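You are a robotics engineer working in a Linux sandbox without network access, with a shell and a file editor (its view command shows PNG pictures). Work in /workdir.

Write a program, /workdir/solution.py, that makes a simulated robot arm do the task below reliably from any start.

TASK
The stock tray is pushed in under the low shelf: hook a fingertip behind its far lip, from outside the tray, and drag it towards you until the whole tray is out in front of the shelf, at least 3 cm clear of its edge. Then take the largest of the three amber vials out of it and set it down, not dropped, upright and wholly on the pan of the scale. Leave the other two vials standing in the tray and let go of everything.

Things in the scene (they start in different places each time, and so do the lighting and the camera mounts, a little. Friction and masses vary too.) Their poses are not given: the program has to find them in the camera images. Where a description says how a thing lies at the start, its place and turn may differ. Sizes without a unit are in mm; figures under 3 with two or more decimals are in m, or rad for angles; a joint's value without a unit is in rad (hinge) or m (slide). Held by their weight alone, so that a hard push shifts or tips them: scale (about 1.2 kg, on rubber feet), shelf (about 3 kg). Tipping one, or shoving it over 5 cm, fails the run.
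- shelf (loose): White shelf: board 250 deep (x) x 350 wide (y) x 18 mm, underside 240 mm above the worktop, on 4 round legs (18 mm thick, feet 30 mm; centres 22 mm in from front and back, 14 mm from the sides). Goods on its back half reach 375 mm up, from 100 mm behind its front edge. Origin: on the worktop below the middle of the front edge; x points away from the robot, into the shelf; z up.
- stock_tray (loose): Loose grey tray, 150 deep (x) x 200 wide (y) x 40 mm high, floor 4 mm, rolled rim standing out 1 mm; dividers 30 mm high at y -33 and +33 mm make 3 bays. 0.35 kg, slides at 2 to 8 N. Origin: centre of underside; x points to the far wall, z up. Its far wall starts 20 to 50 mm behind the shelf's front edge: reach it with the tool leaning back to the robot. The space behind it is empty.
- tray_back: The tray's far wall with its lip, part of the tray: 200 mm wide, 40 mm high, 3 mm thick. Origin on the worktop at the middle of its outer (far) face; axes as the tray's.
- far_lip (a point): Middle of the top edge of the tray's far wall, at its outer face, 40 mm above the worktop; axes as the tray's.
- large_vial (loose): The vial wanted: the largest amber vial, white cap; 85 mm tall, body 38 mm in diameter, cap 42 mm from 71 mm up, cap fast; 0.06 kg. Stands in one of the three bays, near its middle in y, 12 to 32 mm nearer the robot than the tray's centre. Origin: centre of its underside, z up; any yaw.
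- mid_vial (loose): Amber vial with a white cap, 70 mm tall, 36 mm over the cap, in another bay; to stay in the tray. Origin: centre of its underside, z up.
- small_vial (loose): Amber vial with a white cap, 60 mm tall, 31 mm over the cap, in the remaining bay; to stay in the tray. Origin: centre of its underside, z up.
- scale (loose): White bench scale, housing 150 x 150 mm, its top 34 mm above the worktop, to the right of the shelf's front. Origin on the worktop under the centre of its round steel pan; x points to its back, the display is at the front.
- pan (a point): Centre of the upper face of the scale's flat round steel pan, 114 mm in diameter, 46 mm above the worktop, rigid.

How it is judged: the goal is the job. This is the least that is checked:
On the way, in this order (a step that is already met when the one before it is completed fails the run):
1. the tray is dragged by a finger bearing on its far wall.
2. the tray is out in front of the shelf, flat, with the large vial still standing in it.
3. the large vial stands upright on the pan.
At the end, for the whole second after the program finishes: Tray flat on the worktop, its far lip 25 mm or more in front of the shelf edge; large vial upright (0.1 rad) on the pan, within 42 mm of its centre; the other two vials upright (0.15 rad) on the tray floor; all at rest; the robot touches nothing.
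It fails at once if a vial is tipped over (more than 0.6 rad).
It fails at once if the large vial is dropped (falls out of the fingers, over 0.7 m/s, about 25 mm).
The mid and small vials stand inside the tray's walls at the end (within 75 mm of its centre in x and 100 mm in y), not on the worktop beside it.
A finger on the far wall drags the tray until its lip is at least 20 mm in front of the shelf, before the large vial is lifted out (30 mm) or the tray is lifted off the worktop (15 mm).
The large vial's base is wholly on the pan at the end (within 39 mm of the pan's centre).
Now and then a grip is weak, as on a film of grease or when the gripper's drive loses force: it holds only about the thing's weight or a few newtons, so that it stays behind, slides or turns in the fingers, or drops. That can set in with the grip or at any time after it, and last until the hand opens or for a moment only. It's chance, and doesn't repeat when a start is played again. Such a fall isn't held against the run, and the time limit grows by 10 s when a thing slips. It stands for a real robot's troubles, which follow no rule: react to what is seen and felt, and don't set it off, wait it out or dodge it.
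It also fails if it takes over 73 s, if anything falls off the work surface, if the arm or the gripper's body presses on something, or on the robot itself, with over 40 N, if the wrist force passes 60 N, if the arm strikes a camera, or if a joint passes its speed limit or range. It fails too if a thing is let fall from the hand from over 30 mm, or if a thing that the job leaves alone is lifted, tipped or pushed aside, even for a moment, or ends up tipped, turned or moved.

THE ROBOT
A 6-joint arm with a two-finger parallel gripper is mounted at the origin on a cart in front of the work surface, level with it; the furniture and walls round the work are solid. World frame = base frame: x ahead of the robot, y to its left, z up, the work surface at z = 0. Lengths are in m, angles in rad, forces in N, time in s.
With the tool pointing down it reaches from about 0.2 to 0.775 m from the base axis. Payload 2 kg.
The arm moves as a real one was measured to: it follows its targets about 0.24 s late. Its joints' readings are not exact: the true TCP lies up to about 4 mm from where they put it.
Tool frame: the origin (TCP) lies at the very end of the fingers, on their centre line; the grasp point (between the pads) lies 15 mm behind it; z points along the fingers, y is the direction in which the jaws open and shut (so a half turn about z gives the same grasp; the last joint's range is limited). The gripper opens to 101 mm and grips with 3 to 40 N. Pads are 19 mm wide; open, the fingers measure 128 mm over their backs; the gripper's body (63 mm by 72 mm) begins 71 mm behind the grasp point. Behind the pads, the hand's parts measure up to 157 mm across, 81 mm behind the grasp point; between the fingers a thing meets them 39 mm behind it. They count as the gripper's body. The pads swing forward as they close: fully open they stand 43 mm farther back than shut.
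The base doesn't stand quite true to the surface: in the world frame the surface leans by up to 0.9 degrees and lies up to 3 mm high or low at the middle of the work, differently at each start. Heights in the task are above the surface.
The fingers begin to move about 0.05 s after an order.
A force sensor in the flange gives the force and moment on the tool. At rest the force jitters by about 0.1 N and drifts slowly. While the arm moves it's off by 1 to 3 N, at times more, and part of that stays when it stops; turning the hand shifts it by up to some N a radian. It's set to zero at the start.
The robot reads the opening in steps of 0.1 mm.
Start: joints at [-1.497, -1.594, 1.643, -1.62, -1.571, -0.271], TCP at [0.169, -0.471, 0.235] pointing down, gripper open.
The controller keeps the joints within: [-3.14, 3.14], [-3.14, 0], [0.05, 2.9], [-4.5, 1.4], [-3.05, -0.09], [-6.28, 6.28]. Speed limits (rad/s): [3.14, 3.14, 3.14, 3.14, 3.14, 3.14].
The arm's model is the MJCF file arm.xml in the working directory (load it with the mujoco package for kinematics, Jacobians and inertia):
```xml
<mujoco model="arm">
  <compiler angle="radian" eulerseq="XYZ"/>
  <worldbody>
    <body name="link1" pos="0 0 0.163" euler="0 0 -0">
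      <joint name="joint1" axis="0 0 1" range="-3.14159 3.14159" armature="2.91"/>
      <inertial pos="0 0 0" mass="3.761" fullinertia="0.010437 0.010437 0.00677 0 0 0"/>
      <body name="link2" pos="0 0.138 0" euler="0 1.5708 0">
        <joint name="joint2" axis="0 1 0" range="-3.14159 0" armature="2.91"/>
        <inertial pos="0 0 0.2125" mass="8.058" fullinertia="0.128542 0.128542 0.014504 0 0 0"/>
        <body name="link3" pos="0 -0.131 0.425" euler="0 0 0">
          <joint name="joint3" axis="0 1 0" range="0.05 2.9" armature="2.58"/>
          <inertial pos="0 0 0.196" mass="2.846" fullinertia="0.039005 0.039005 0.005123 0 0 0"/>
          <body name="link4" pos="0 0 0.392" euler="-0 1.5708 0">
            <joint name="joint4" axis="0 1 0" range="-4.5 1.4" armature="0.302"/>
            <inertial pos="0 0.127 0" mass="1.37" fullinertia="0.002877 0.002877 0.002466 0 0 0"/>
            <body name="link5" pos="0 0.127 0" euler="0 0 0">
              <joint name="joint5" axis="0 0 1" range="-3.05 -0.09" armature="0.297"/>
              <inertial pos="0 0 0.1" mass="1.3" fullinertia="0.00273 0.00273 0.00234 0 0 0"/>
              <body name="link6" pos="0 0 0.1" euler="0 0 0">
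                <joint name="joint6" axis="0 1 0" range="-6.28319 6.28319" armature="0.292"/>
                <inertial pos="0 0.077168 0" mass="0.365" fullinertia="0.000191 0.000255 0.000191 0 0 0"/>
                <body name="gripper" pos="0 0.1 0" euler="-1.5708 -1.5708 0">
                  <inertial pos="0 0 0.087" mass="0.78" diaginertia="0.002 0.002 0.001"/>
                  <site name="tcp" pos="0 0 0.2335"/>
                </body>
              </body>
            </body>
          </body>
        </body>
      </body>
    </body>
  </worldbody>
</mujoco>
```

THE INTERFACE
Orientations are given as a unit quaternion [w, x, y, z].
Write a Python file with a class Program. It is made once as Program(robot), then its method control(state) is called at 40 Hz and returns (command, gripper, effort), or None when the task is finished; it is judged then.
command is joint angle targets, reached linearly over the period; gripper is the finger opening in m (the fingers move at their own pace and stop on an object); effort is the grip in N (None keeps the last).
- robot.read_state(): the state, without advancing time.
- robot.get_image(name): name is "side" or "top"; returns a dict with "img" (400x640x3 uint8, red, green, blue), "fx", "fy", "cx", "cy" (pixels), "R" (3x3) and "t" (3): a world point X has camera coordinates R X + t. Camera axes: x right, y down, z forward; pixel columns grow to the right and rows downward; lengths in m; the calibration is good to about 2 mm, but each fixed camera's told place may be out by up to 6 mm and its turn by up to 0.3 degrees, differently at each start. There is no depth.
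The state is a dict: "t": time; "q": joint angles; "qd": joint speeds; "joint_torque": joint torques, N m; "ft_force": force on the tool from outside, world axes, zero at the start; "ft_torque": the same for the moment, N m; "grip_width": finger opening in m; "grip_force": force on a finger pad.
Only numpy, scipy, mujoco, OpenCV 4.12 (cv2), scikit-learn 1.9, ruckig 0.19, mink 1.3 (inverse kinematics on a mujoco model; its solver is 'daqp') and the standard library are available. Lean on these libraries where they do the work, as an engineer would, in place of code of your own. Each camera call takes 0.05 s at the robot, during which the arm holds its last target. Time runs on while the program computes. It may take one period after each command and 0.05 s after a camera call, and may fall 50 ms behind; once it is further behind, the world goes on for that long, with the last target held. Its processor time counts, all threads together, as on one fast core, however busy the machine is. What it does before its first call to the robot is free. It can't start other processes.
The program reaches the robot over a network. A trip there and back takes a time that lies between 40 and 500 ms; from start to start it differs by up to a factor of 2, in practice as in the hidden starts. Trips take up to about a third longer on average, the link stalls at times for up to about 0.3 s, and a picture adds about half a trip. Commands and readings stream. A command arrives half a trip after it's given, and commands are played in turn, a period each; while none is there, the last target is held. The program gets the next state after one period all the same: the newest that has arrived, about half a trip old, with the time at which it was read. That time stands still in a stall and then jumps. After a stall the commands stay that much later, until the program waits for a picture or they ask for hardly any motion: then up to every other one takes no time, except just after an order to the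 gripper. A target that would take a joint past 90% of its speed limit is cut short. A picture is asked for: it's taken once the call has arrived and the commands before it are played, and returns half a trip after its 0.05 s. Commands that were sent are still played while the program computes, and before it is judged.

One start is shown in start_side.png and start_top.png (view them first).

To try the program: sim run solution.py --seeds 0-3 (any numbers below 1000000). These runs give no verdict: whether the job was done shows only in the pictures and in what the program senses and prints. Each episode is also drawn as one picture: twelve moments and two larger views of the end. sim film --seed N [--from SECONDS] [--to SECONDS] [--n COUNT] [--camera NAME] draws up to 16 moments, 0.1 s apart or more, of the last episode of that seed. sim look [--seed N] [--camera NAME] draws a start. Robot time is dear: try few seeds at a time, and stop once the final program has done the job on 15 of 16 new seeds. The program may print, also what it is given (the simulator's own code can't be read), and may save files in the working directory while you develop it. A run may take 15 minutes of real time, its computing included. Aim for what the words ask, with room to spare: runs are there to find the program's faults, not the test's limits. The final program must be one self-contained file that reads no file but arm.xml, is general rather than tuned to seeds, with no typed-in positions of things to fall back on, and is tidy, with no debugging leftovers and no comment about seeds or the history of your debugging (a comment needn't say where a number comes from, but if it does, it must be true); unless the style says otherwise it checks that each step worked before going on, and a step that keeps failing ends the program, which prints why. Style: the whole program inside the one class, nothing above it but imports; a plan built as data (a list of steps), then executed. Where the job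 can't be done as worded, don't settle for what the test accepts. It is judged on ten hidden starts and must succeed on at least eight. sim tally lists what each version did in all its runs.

View /workdir/start_side.png

View /workdir/start_top.png

```bash
cd /workdir; ls -la; cat arm.xml; sim --help; sim run --help; nproc; python -V
```

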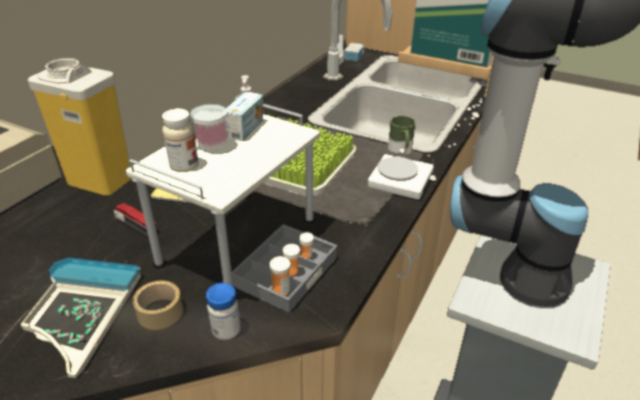

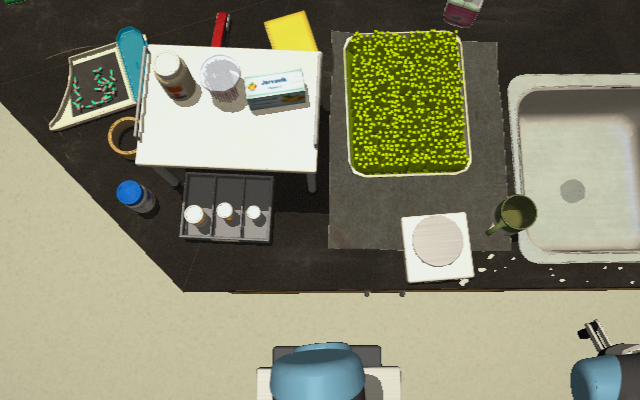

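```text
total 688
drwxr-xr-x  3 agent agent   4096 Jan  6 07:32 .
drwxr-xr-x 23 root  root    4096 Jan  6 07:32 ..
-rw-r--r--  1 agent agent   1909 Jan  1  1970 arm.xml
drwxr-xr-x  2 agent agent   4096 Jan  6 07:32 pics
-rw-r--r--  1 agent agent 299185 Jan  1  1970 start_side.png
-rw-r--r--  1 agent agent 380984 Jan  1  1970 start_top.png
<mujoco model="arm">
  <compiler angle="radian" eulerseq="XYZ"/>
  <worldbody>
    <body name="link1" pos="0 0 0.163" euler="0 0 -0">
      <joint name="joint1" axis="0 0 1" range="-3.14159 3.14159" armature="2.91"/>
      <inertial pos="0 0 0" mass="3.761" fullinertia="0.010437 0.010437 0.00677 0 0 0"/>
      <body name="link2" pos="0 0.138 0" euler="0 1.5708 0">
        <joint name="joint2" axis="0 1 0" range="-3.14159 0" armature="2.91"/>
        <inertial pos="0 0 0.2125" mass="8.058" fullinertia="0.128542 0.128542 0.014504 0 0 0"/>
        <body name="link3" pos="0 -0.131 0.425" euler="0 0 0">
          <joint name="joint3" axis="0 1 0" range="0.05 2.9" armature="2.58"/>
          <inertial pos="0 0 0.196" mass="2.846" fullinertia="0.039005 0.039005 0.005123 0 0 0"/>
          <body name="link4" pos="0 0 0.392" euler="-0 1.5708 0">
            <joint name="joint4" axis="0 1 0" range="-4.5 1.4" armature="0.302"/>
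            <inertial pos="0 0.127 0" mass="1.37" fullinertia="0.002877 0.002877 0.002466 0 0 0"/>
            <body name="link5" pos="0 0.127 0" euler="0 0 0">
              <joint name="joint5" axis="0 0 1" range="-3.05 -0.09" armature="0.297"/>
              <inertial pos="0 0 0.1" mass="1.3" fullinertia="0.00273 0.00273 0.00234 0 0 0"/>
              <body name="link6" pos="0 0 0.1" euler="0 0 0">
                <joint name="joint6" axis="0 1 0" range="-6.28319 6.28319" armature="0.292"/>
                <inertial pos="0 0.077168 0" mass="0.365" fullinertia="0.000191 0.000255 0.000191 0 0 0"/>
                <body name="gripper" pos="0 0.1 0" euler="-1.5708 -1.5708 0">
                  <inertial pos="0 0 0.087" mass="0.78" diaginertia="0.002 0.002 0.001"/>
                  <site name="tcp" pos="0 0 0.2335"/>
                </body>
              </body>
            </body>
          </body>
        </body>
      </body>
    </body>
  </worldbody>
</mujoco>usage: sim [-h] {run,look,film,tally} ...

positional arguments:
  {run,look,film,tally}

options:
  -h, --help            show this help message and exit
usage: sim run [-h] [--seeds SEEDS] [--film] program

positional arguments:
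  program

options:
  -h, --help     show this help message and exit
  --seeds SEEDS
  --film
4
Python 3.13.15
```

```bash
cd /workdir; sim look --help; sim film --help; sim tally; for s in 0 1 2 3; do sim look --seed $s; done; ls -la pics
```

```text
usage: sim look [-h] [--seed SEED] [--camera CAMERA]

options:
  -h, --help       show this help message and exit
  --seed SEED
  --camera CAMERA
usage: sim film [-h] [--seed SEED] [--from START] [--to STOP] [--n N]
                [--camera CAMERA]

options:
  -h, --help       show this help message and exit
  --seed SEED
  --from START
  --to STOP
  --n N
  --camera CAMERA
no runs yet
picture: /workdir/pics/look_1.png
picture: /workdir/pics/look_2.png
picture: /workdir/pics/look_3.png
picture: /workdir/pics/look_4.png
total 1172
drwxr-xr-x 2 agent agent   4096 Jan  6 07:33 .
drwxr-xr-x 3 agent agent   4096 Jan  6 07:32 ..
-rw-r--r-- 1 agent agent 293719 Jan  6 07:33 look_1.png
-rw-r--r-- 1 agent agent 292698 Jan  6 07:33 look_2.png
-rw-r--r-- 1 agent agent 301592 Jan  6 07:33 look_3.png
-rw-r--r-- 1 agent agent 295486 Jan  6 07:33 look_4.png
```

```bash
cd /workdir; mkdir -p dev data; cat > dev/cap.py <<'E'
import numpy as np, pickle, os, time
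class Program:
    def __init__(s, robot):
        s.r=robot
    def control(s, st):
        d={}
        for n in ("side","top"):
            d[n]=s.r.get_image(n)
        d['top2']=s.r.get_image('top')
        d['st']=st
        k=len([f for f in os.listdir('/workdir/data') if f.startswith('cap')])
        pickle.dump(d,open(f'/workdir/data/cap{k}.pkl','wb'))
        print(k, st, s.r.read_state()['t'])
        for n in ("side","top"): print({a:b for a,b in d[n].items() if a!='img'})
        return None
E
sim run dev/cap.py --seeds 0-1; ls data pics
```

```text
seed 0: ran (1.78 s)
  peaks (forces smoothed over 0.04 s; joint_speed as a share of its limit): {'wrist_N': 0.02, 'joint_speed': 0.0}
  printed:
    1 {'t': 0.0, 'q': array([-1.497312, -1.5939  ,  1.643412, -1.6203  , -1.5708  , -0.27132 ]), 'qd': array([ 5.32530305e-04, -1.82972360e-05, -9.67308790e-04, -2.47778504e-04,
           -5.15096923e-04, -7.08650457e-05]), 'joint_torque': array([-1.03914252e-01, -2.11255156e+01, -2.25200522e+01, -2.44955617e+00,
           -6.91211140e-03,  1.53389756e-02]), 'ft_force': array([0., 0., 0.]), 'ft_torque': array([-6.39075178e-05, -8.99199192e-04,  5.43934943e-04]), 'grip_force': 0.0, 'grip_width': 0.100775} 0.45
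    {'fx': 534.0372614079424, 'fy': 534.0372614079424, 'cx': 326.10608527617757, 'cy': 207.2715823870731, 'R': array([[-0.88783395, -0.459894  , -0.01576038],
           [-0.25261003,  0.5157238 , -0.8186679 ],
           [ 0.38462846, -0.72285993, -0.57405094]]), 't': array([0.4624977 , 0.17238454, 1.17824975])}
    {'fx': 600.6052381668778, 'fy': 600.6052381668778, 'cx': 322.87236491110764, 'cy': 201.48469073071524, 'R': array([[ 0.0025727 , -0.99998116, -0.0055729 ],
           [-0.9810018 , -0.00144275, -0.19399328],
           [ 0.19398158,  0.00596611, -0.98098703]]), 't': array([0.04053729, 0.53525367, 1.27230958])}
seed 1: ran (1.78 s)
  peaks (forces smoothed over 0.04 s; joint_speed as a share of its limit): {'wrist_N': 0.03, 'joint_speed': 0.0}
  printed:
    0 {'t': 0.0, 'q': array([-1.4973  , -1.5939  ,  1.6434  , -1.620312, -1.5708  , -0.271296]), 'qd': array([-7.41303605e-05,  7.16776618e-05, -6.53660696e-04, -6.04258658e-05,
            8.09087155e-04,  4.02555793e-04]), 'joint_torque': array([  0.31391319, -21.51934737, -22.47692728,  -2.42956177,
             0.05754844,   0.03566006]), 'ft_force': array([0., 0., 0.]), 'ft_torque': array([0.01042223, 0.00694775, 0.00392721]), 'grip_force': 0.0, 'grip_width': 0.100775} 0.45
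    {'fx': 534.0372614079424, 'fy': 534.0372614079424, 'cx': 326.10608527617757, 'cy': 207.2715823870731, 'R': array([[-0.89601153, -0.4439955 ,  0.00559787],
           [-0.26468093,  0.52393591, -0.80958951],
           [ 0.35652118, -0.72688318, -0.58696975]]), 't': array([0.45976178, 0.17203006, 1.20245143])}
    {'fx': 600.6052381668778, 'fy': 600.6052381668778, 'cx': 322.87236491110764, 'cy': 201.48469073071524, 'R': array([[-0.0189876 , -0.9998078 ,  0.00488132],
           [-0.98727593,  0.01797822, -0.15799693],
           [ 0.15787881, -0.00781919, -0.98742754]]), 't': array([0.03442513, 0.50286485, 1.28451962])}
2 run
data:
cap0.pkl
cap1.pkl

pics:
look_1.png
look_2.png
look_3.png
look_4.png
```

```bash
cd /workdir; rm data/*; cat > dev/cap.py <<'E'
import numpy as np, pickle, hashlib
class Program:
    def __init__(s, robot):
        s.r=robot
    def control(s, st):
        d={}
        for n in ("side","top"):
            d[n]=s.r.get_image(n)
        k=hashlib.md5(d['top']['R'].tobytes()).hexdigest()[:8]
        pickle.dump(d,open(f'/workdir/data/h{k}.pkl','wb'))
        print('KEY',k, s.r.read_state()['t'])
        return None
E
sim run dev/cap.py --seeds 0-15 > dev/cap.log; python - <<'E'
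import re,os,pickle,cv2,numpy as np
t=open('dev/cap.log').read()
for s,k,tt in re.findall(r'seed (\d+):.*?KEY (\w+) ([\d.]+)',t,re.S):
    os.rename(f'data/h{k}.pkl',f'data/s{s}.pkl'); print(s,tt)
for cam in ('top','side'):
  for g in range(2):
    ims=[pickle.load(open(f'data/s{s}.pkl','rb'))[cam]['img'] for s in range(g*8,g*8+8)]
    cv2.imwrite(f'pics/m_{cam}{g}.png',np.vstack([np.hstack(ims[i:i+2]) for i in range(0,8,2)])[:,:,::-1])
E
```

```text
0 0.2667
1 0.2833
2 0.3083
3 0.2333
4 0.2167
5 0.275
6 0.3
7 0.3
8 0.325
9 0.2833
10 0.275
11 0.275
12 0.2917
13 0.275
14 0.3083
15 0.2167
```

View /workdir/pics/m_top0.png

View /workdir/pics/m_top1.png

View /workdir/pics/m_side0.png

View /workdir/pics/m_side1.png

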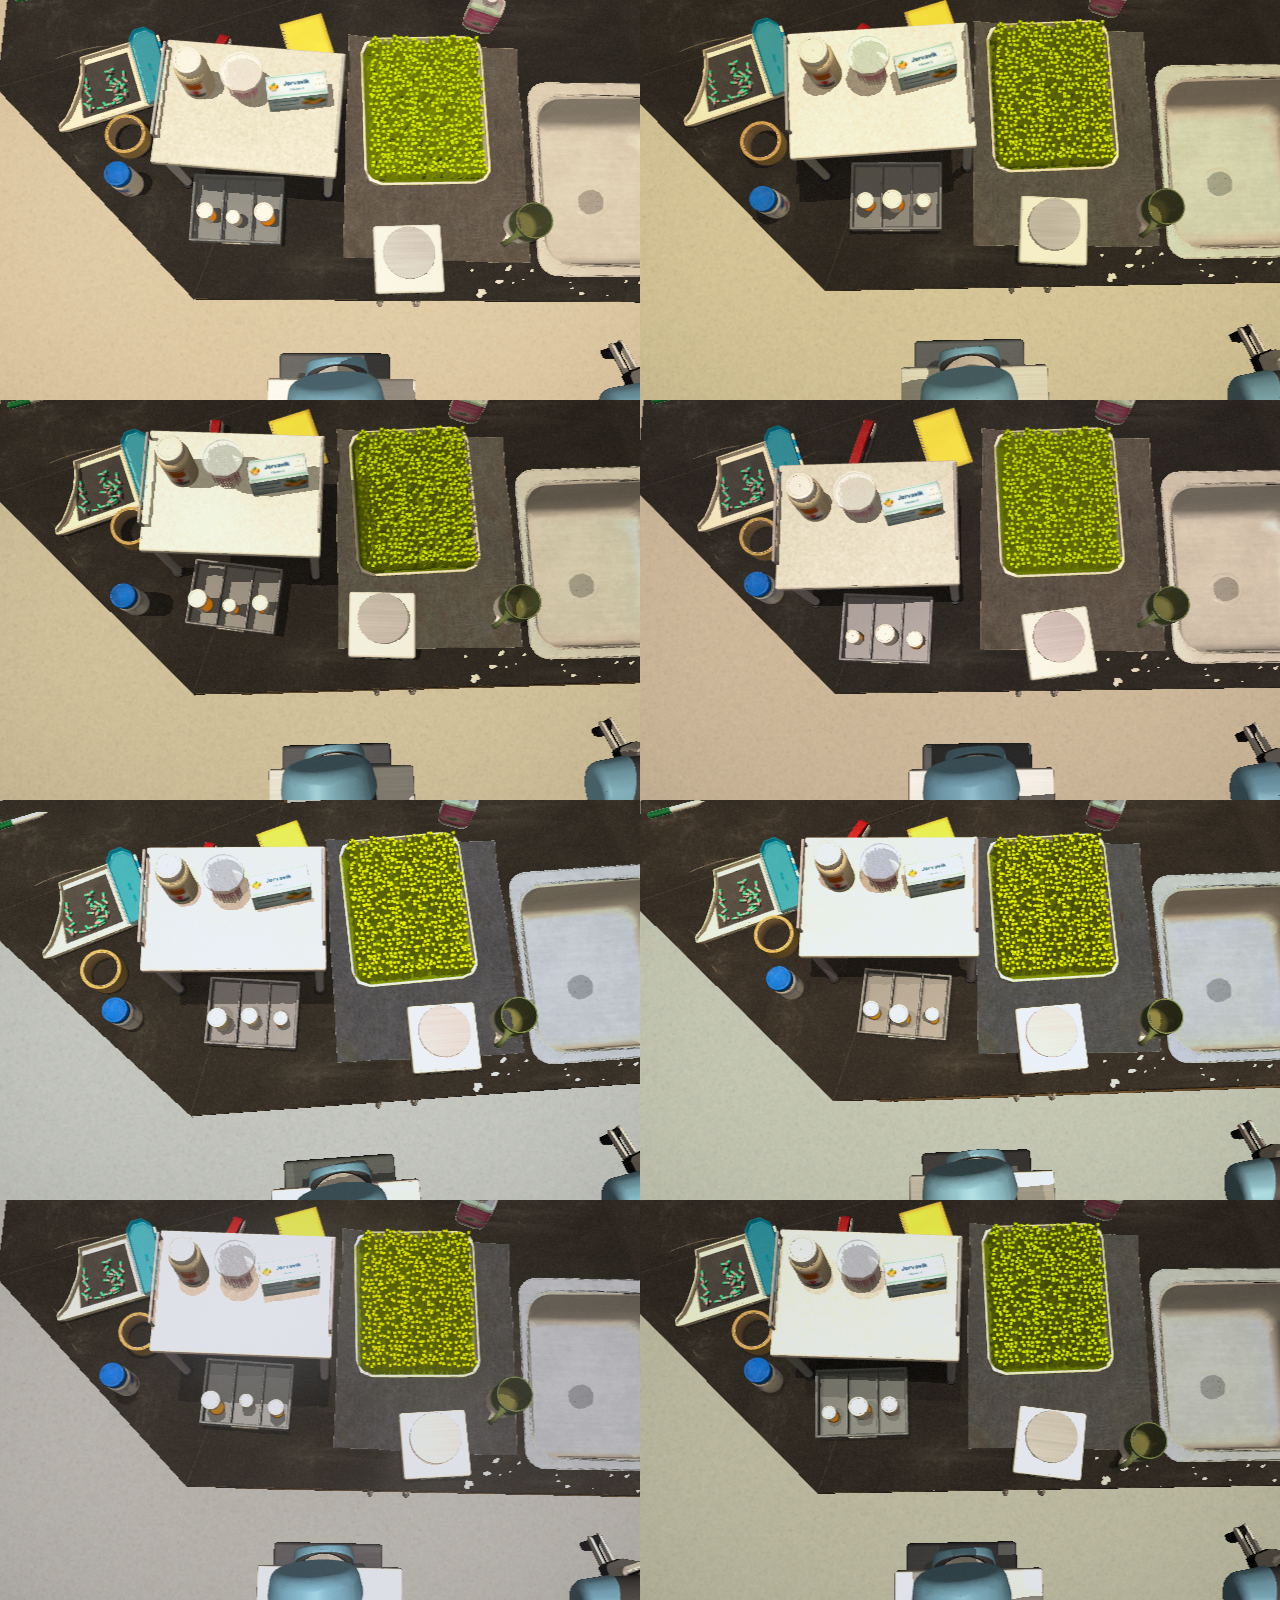

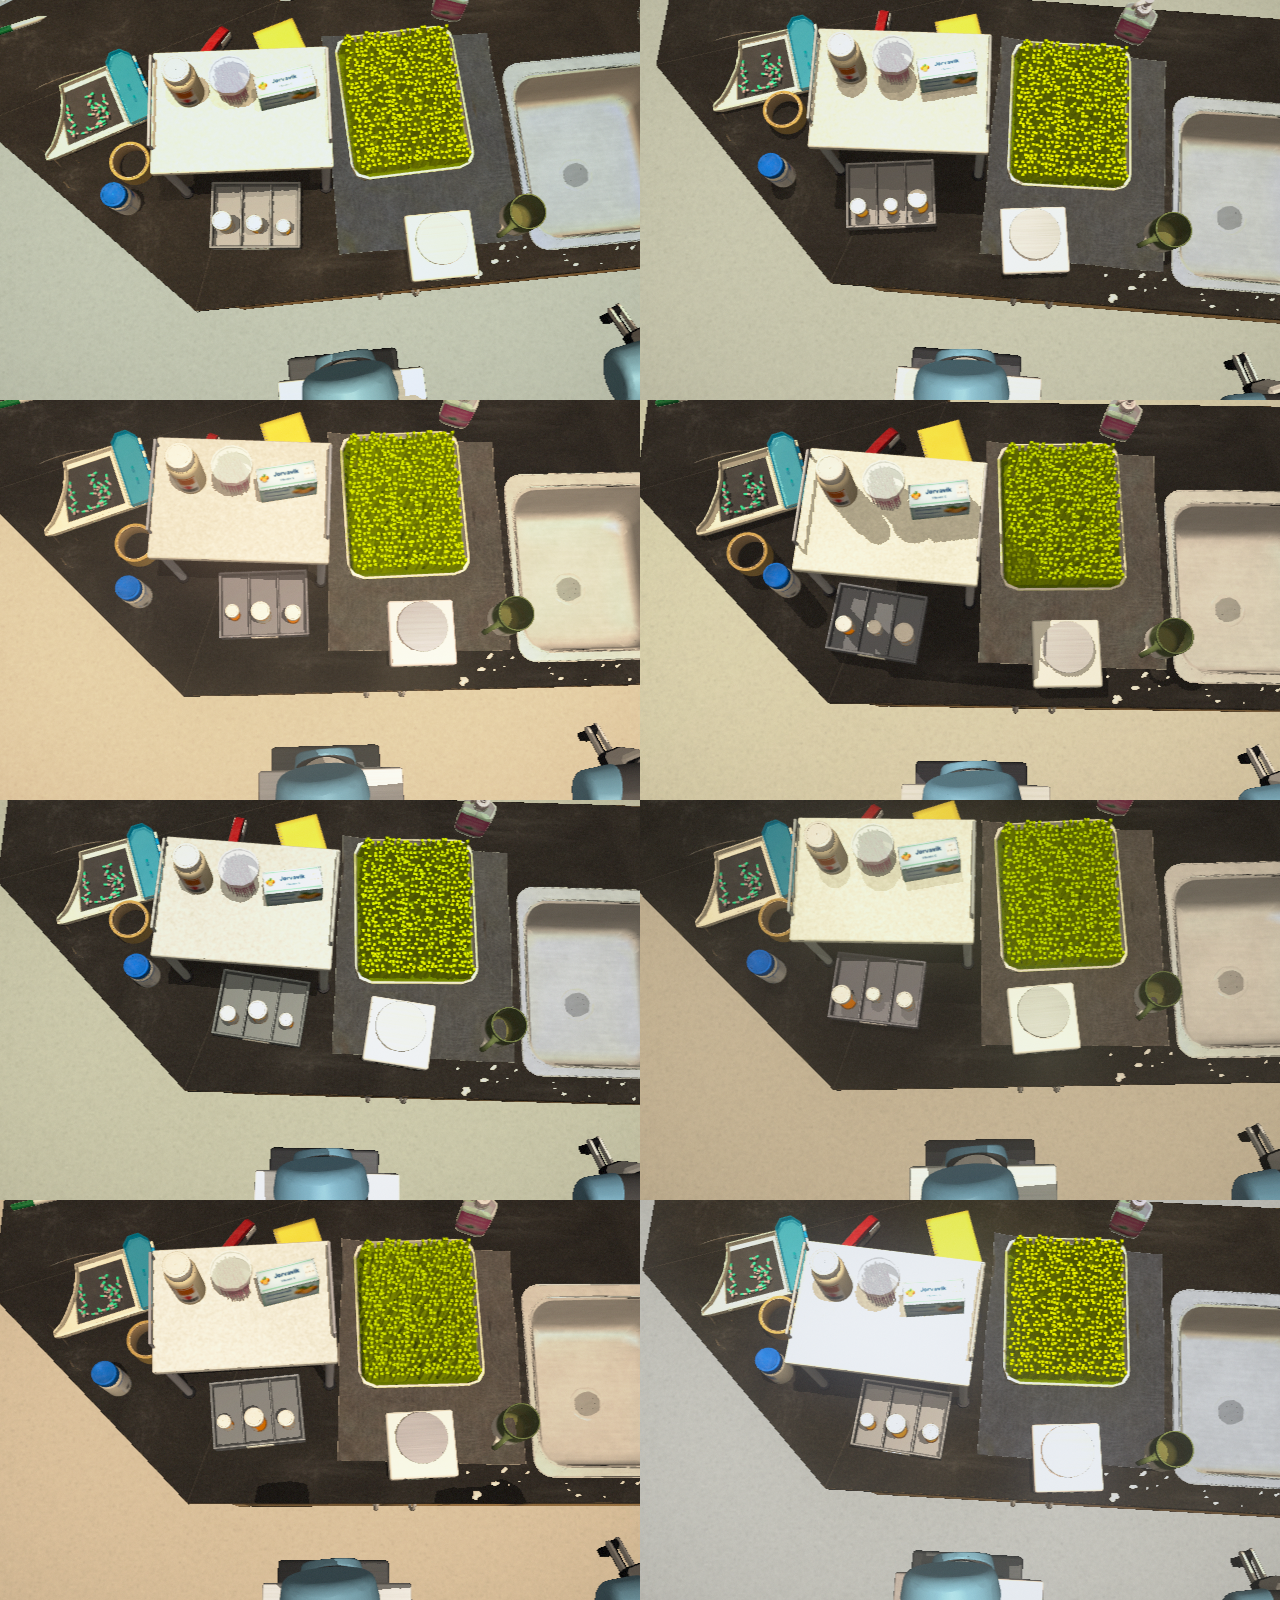

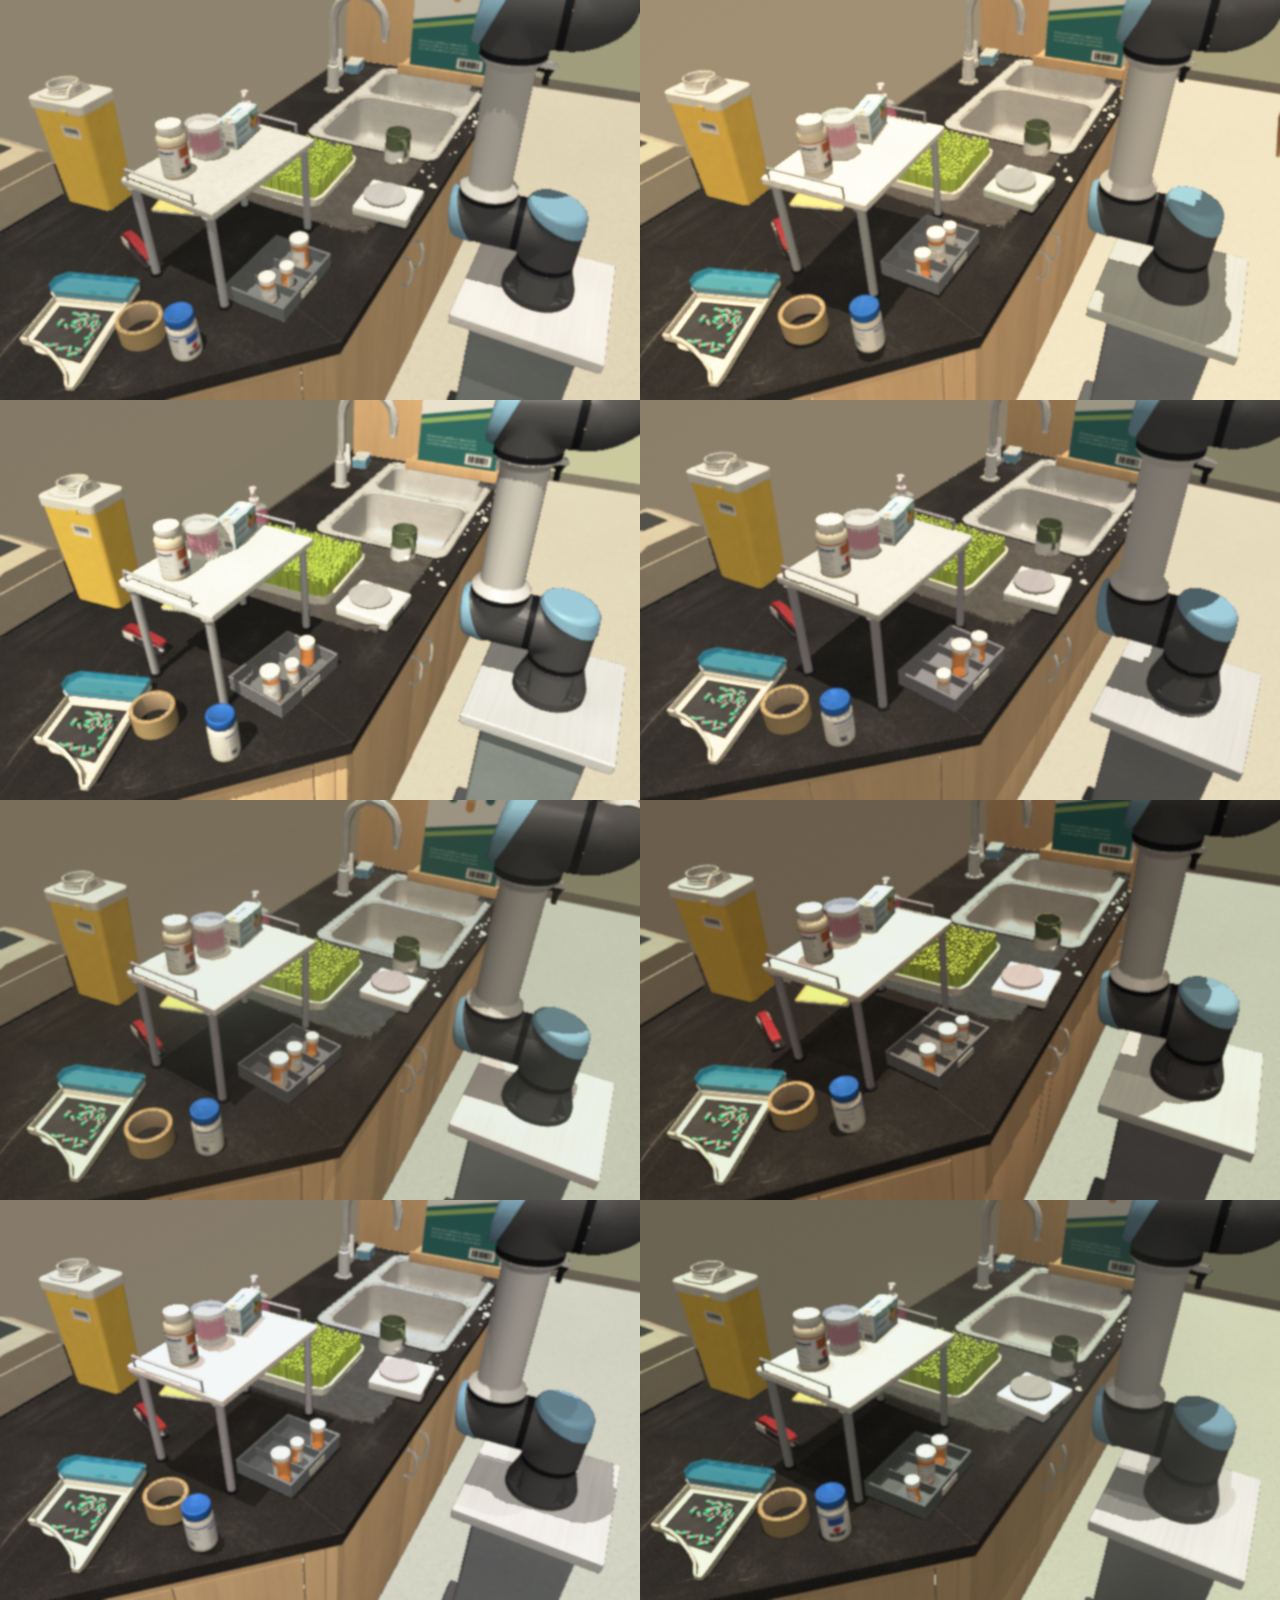

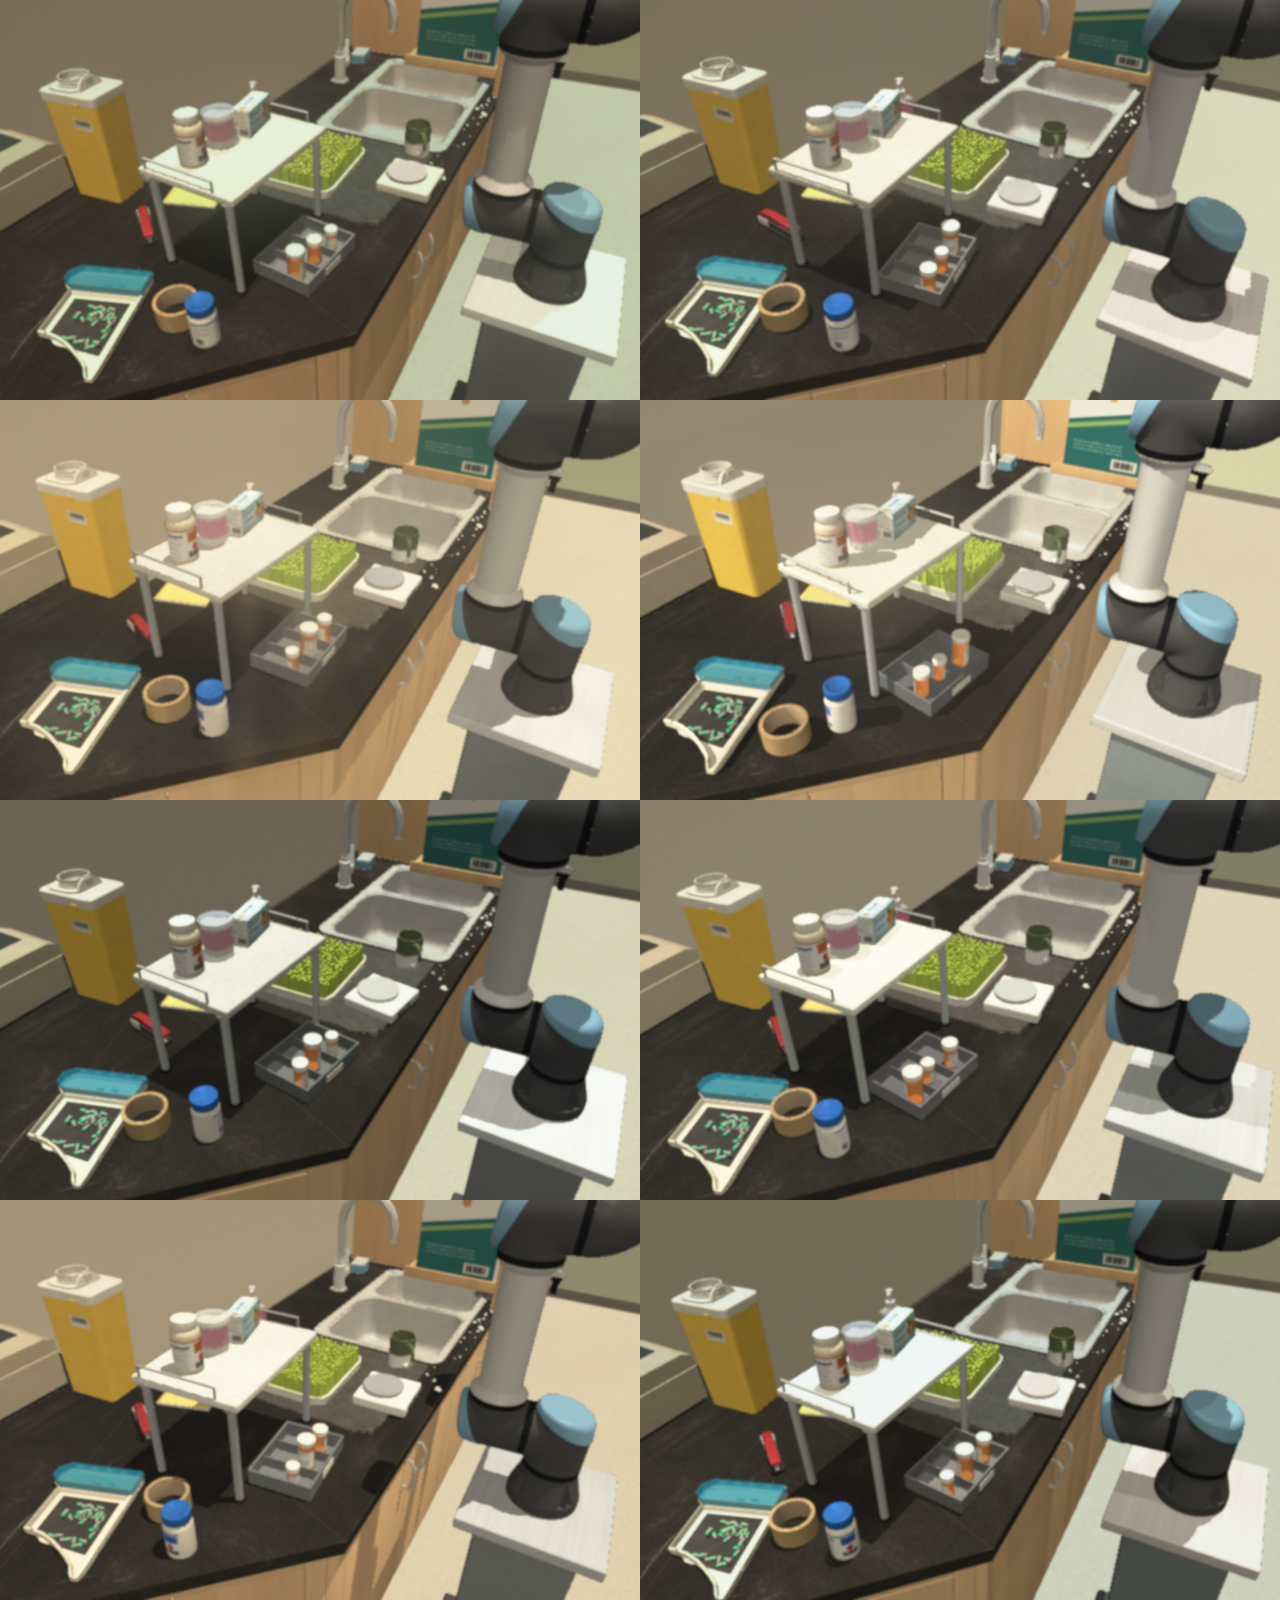

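```bash
cd /workdir; cat > dev/util.py <<'E'
import pickle,cv2,numpy as np
def load(s): return pickle.load(open(f'/workdir/data/s{s}.pkl','rb'))
def proj(c,X):
    P=np.asarray(X)@c['R'].T+c['t']
    return np.stack([c['fx']*P[...,0]/P[...,2]+c['cx'],c['fy']*P[...,1]/P[...,2]+c['cy']],-1)
def ortho(c,z,x0,x1,y0,y1,res):
    xs=np.arange(x1,x0,-res); ys=np.arange(y1,y0,-res)
    X,Y=np.meshgrid(xs,ys,indexing='ij')
    uv=proj(c,np.stack([X,Y,np.full_like(X,z)],-1)).astype('f')
    return cv2.remap(c['img'],uv[...,0],uv[...,1],cv2.INTER_CUBIC)
E
python - <<'E'
import sys; sys.path.insert(0,'dev')
from util import *
for s in range(4):
    d=load(s); print([(-c['R'].T@c['t']).round(3) for c in d.values()])
ims=[ortho(load(s)['top'],0.04,0.3,0.7,-0.4,0.4,0.001) for s in (0,2,3,6,11,12,13,15)]
im=np.vstack([np.hstack(ims[i:i+2]) for i in range(0,8,2)])
cv2.imwrite('pics/o.png',im[:,:,::-1])
ims=[cv2.resize(load(s)['side']['img'][150:330,210:450],None,fx=3.3,fy=3.3,interpolation=cv2.INTER_CUBIC) for s in (0,2,7,11)]
cv2.imwrite('pics/o2.png',np.vstack([np.hstack(ims[i:i+2]) for i in range(0,4,2)])[:,:,::-1])
E
```

View /workdir/pics/o.png

View /workdir/pics/o2.png

```text
[array([0.001, 0.976, 0.825]), array([0.278, 0.034, 1.352])]
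[array([0.029, 0.988, 0.843]), array([0.294, 0.035, 1.348])]
[array([0.021, 0.974, 0.84 ]), array([0.26 , 0.013, 1.372])]
[array([-0.012,  0.976,  0.823]), array([0.259, 0.02 , 1.362])]
```

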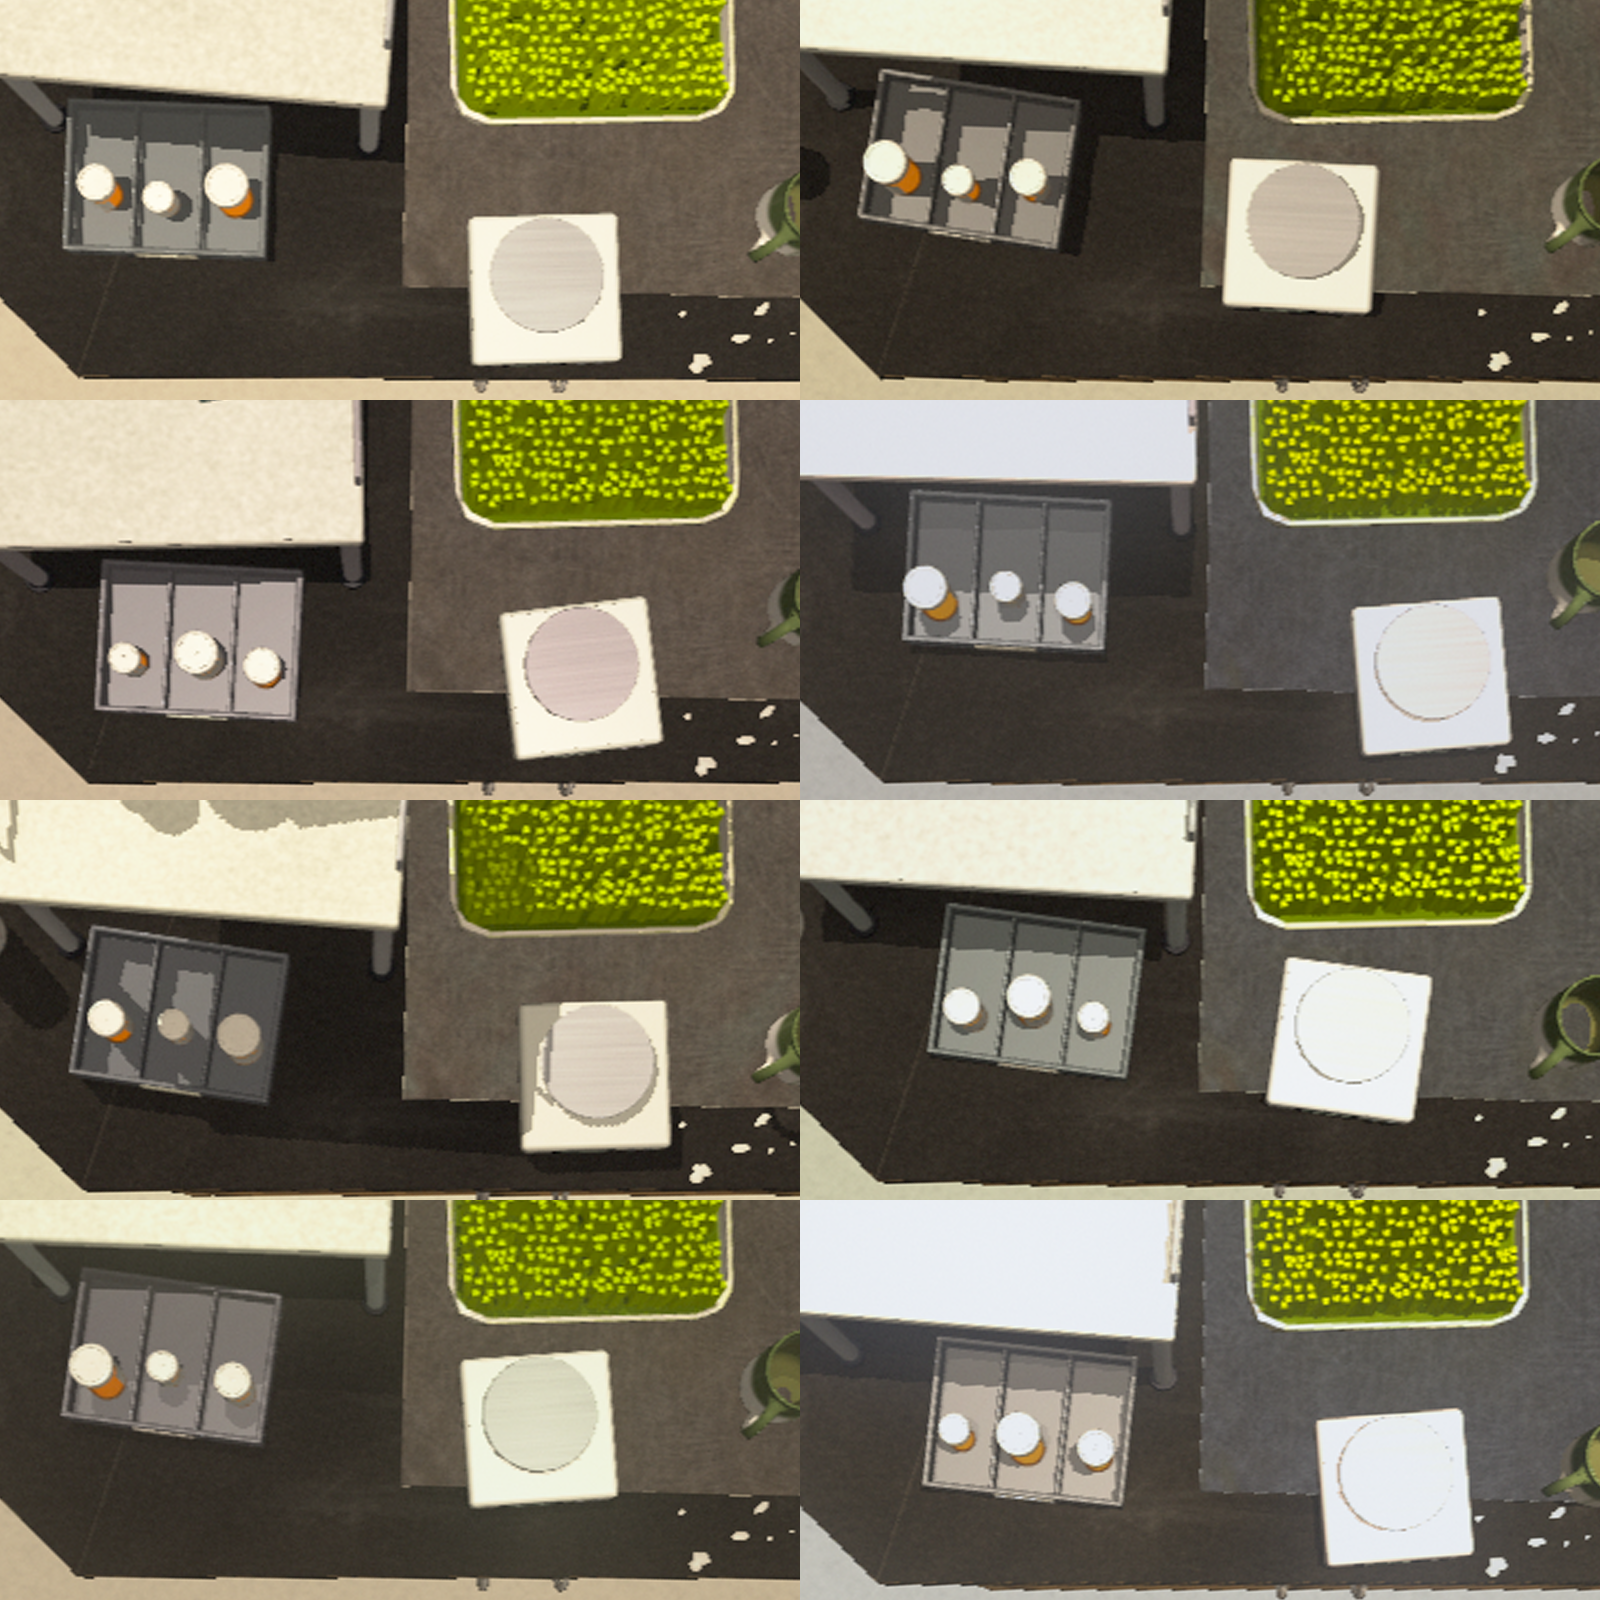

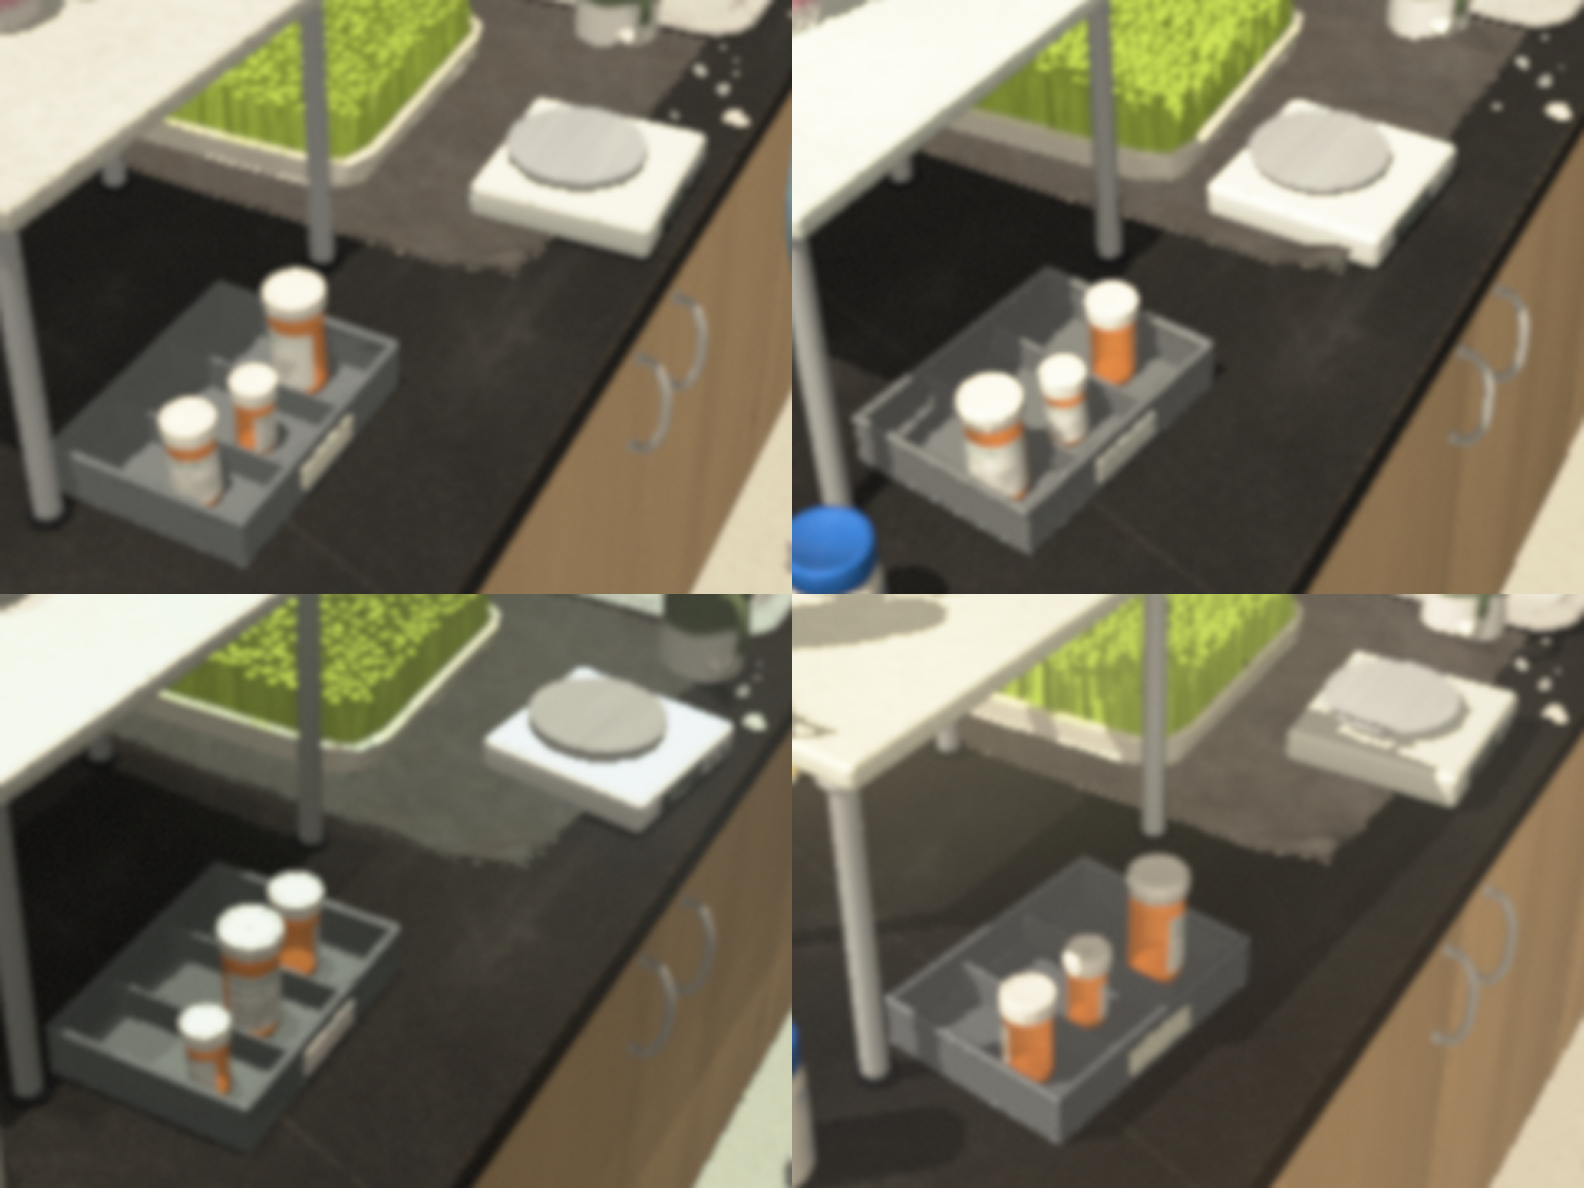

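```bash
cd /workdir; cat > dev/exp1.py <<'E'
import numpy as np, pickle, mujoco, mink, ruckig, time
from scipy.spatial.transform import Rotation as Rot, Slerp
class Program:
    DT=0.025
    def __init__(s, robot):
        s.r=robot
        s.m=mujoco.MjModel.from_xml_path('arm.xml')
        s.cfg=mink.Configuration(s.m)
        s.task=mink.FrameTask('tcp','site',1.0,1.0)
        s.g=None; s.log=[]; s.pics={}
        s.w=0.101; s.eff=20
    def fk(s,q):
        s.cfg.update(q); T=s.cfg.get_transform_frame_to_world('tcp','site')
        return T.translation().copy(),T.rotation().as_matrix()
    def ik(s,p,R,q):
        s.cfg.update(q); s.task.set_target(mink.SE3.from_rotation_and_translation(mink.SO3.from_matrix(R),np.array(p,float)))
        for i in range(50):
            v=mink.solve_ik(s.cfg,[s.task],1.0,'daqp',damping=1e-6)
            s.cfg.integrate_inplace(v,min(1,0.3/max(1e-9,abs(v).max())))
            if abs(v).max()<1e-4: break
        return s.cfg.q.copy()
    def prof(s,L,v,a):
        i=ruckig.InputParameter(1); i.target_position=[L]; i.max_velocity=[v]; i.max_acceleration=[a]; i.max_jerk=[a*6]
        tr=ruckig.Trajectory(1); ruckig.Ruckig(1).calculate(i,tr)
        return [tr.at_time(min(t,tr.duration))[0][0]/L for t in np.arange(s.DT,tr.duration+s.DT,s.DT)]
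    def tool(s,lean=0,yaw=0,spin=0):
        return (Rot.from_euler('z',yaw)*Rot.from_euler('y',np.pi-lean)*Rot.from_euler('z',spin)).as_matrix()
    def mj(s,p,R):
        q0=s.q; q1=s.ik(p,R,q0); print('q',q1.round(2))
        for u in s.prof(abs(q1-q0).max(),1.2,2): s.q=q0+u*(q1-q0); yield
    def ml(s,p,v=0.1,stop=None):
        p0,R=s.fk(s.q); p=np.array(p)
        for u in s.prof(np.linalg.norm(p-p0),v,0.5):
            s.q=s.ik(p0+u*(p-p0),R,s.q); yield
            if stop and stop(): return
    def wait(s,t):
        for i in range(int(t/s.DT)): yield
    def snap(s,n):
        yield from s.wait(0.7)
        s.pics[n]=dict(top=s.r.get_image('top'),side=s.r.get_image('side'),st=s.r.read_state(),pose=s.fk(s.st['q']))
    def run(s):
        print(s.fk(s.q))
        yield from s.snap('start')
        yield from s.mj([0.42,-0.0,0.2],s.tool(0,0,0))
        yield from s.snap('open')
        for w in (0.06,0.038,0.0):
            s.w=w; yield from s.wait(0.4); yield from s.snap(f'v{w}')
        yield from s.mj([0.42,-0.0,0.2],s.tool(0,0,np.pi/2))
        for w in (0.0,0.038,0.06,0.101):
            s.w=w; yield from s.wait(0.4); yield from s.snap(f'x{w}')
        for w in (0.0,0.038,0.07):
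            s.w=w
            yield from s.ml([0.39,0.0,0.02 if w<0.05 else 0.005]); yield from s.wait(0.8)
            f0=s.st['ft_force'][2]
            yield from s.ml([0.39,0.0,-0.04],0.005,lambda: s.st['ft_force'][2]-f0>2)
            yield from s.wait(0.5)
            print(w,s.st['grip_width'],s.fk(s.q)[0],s.fk(s.st['q'])[0],s.st['ft_force'])
            yield from s.ml([0.39,0.0,0.03])
        yield from s.ml([0.42,0.0,0.15])
        s.w=0
        yield from s.mj([0.47,0.03,0.12],s.tool(0.5,0,0))
        yield from s.snap('lean')
        s.w=0.04;yield from s.wait(0.4)
        yield from s.snap('lean40')
        s.w=0.101;yield from s.wait(0.4)
        yield from s.snap('lean100')
        pickle.dump((s.pics,s.log),open('data/exp1.pkl','wb'))
    def control(s,st):
        s.st=st
        if s.g is None: s.q=st['q'].copy(); s.g=s.run()
        try: next(s.g)
        except StopIteration: return None
        s.log.append((st,s.q.copy(),s.w))
        return s.q,s.w,s.eff
E
python - <<'E'
import sys; sys.path.insert(0,'dev')
from exp1 import *
p=Program(None); q=np.array([-1.497, -1.594, 1.643, -1.62, -1.571, -0.271]); print(p.fk(q))
for P,R in (([0.42,0,.2],p.tool()),([0.42,0,.2],p.tool(0,0,np.pi/2)),([0.47,.03,.12],p.tool(0.5))):
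    t=time.time();q=p.ik(P,R,q); print(q,p.fk(q),time.time()-t)
E
```

```text
(array([ 0.16908482, -0.4705502 ,  0.23520352]), array([[ 3.38008449e-01, -9.41143056e-01, -1.92100826e-04],
       [-9.41143066e-01, -3.38008410e-01, -2.12050714e-04],
       [ 1.34638363e-04,  2.52469293e-04, -9.99999959e-01]]))
[-0.32472354 -1.78757524  1.9014745  -1.6847041  -1.57079981  2.81687278] (array([ 4.20000000e-01, -2.90602898e-11,  2.00000000e-01]), array([[-1.00000000e+00,  1.00862096e-11,  2.69281264e-11],
       [ 1.00862096e-11,  1.00000000e+00, -1.66390790e-11],
       [-2.69281264e-11, -1.66390790e-11, -1.00000000e+00]])) 0.002669095993041992
[-0.32472412 -1.78757441  1.90147267 -1.68469845 -1.5707975   4.38766853] (array([ 4.20000000e-01, -2.35573477e-12,  2.00000000e-01]), array([[-5.40234524e-13,  1.00000000e+00,  6.38502879e-13],
       [ 1.00000000e+00,  5.40234524e-13,  8.60488991e-13],
       [ 8.60488991e-13,  6.38502879e-13, -1.00000000e+00]])) 0.0011858940124511719
[-0.34815716 -1.92675215  2.4455424  -2.56400481 -1.40649785  2.83324471] (array([0.47, 0.03, 0.12]), array([[-8.77582562e-01,  8.68270324e-13,  4.79425539e-01],
       [ 6.24329986e-14,  1.00000000e+00, -1.69678114e-12],
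       [-4.79425539e-01, -1.45913357e-12, -8.77582562e-01]])) 0.0012054443359375
```

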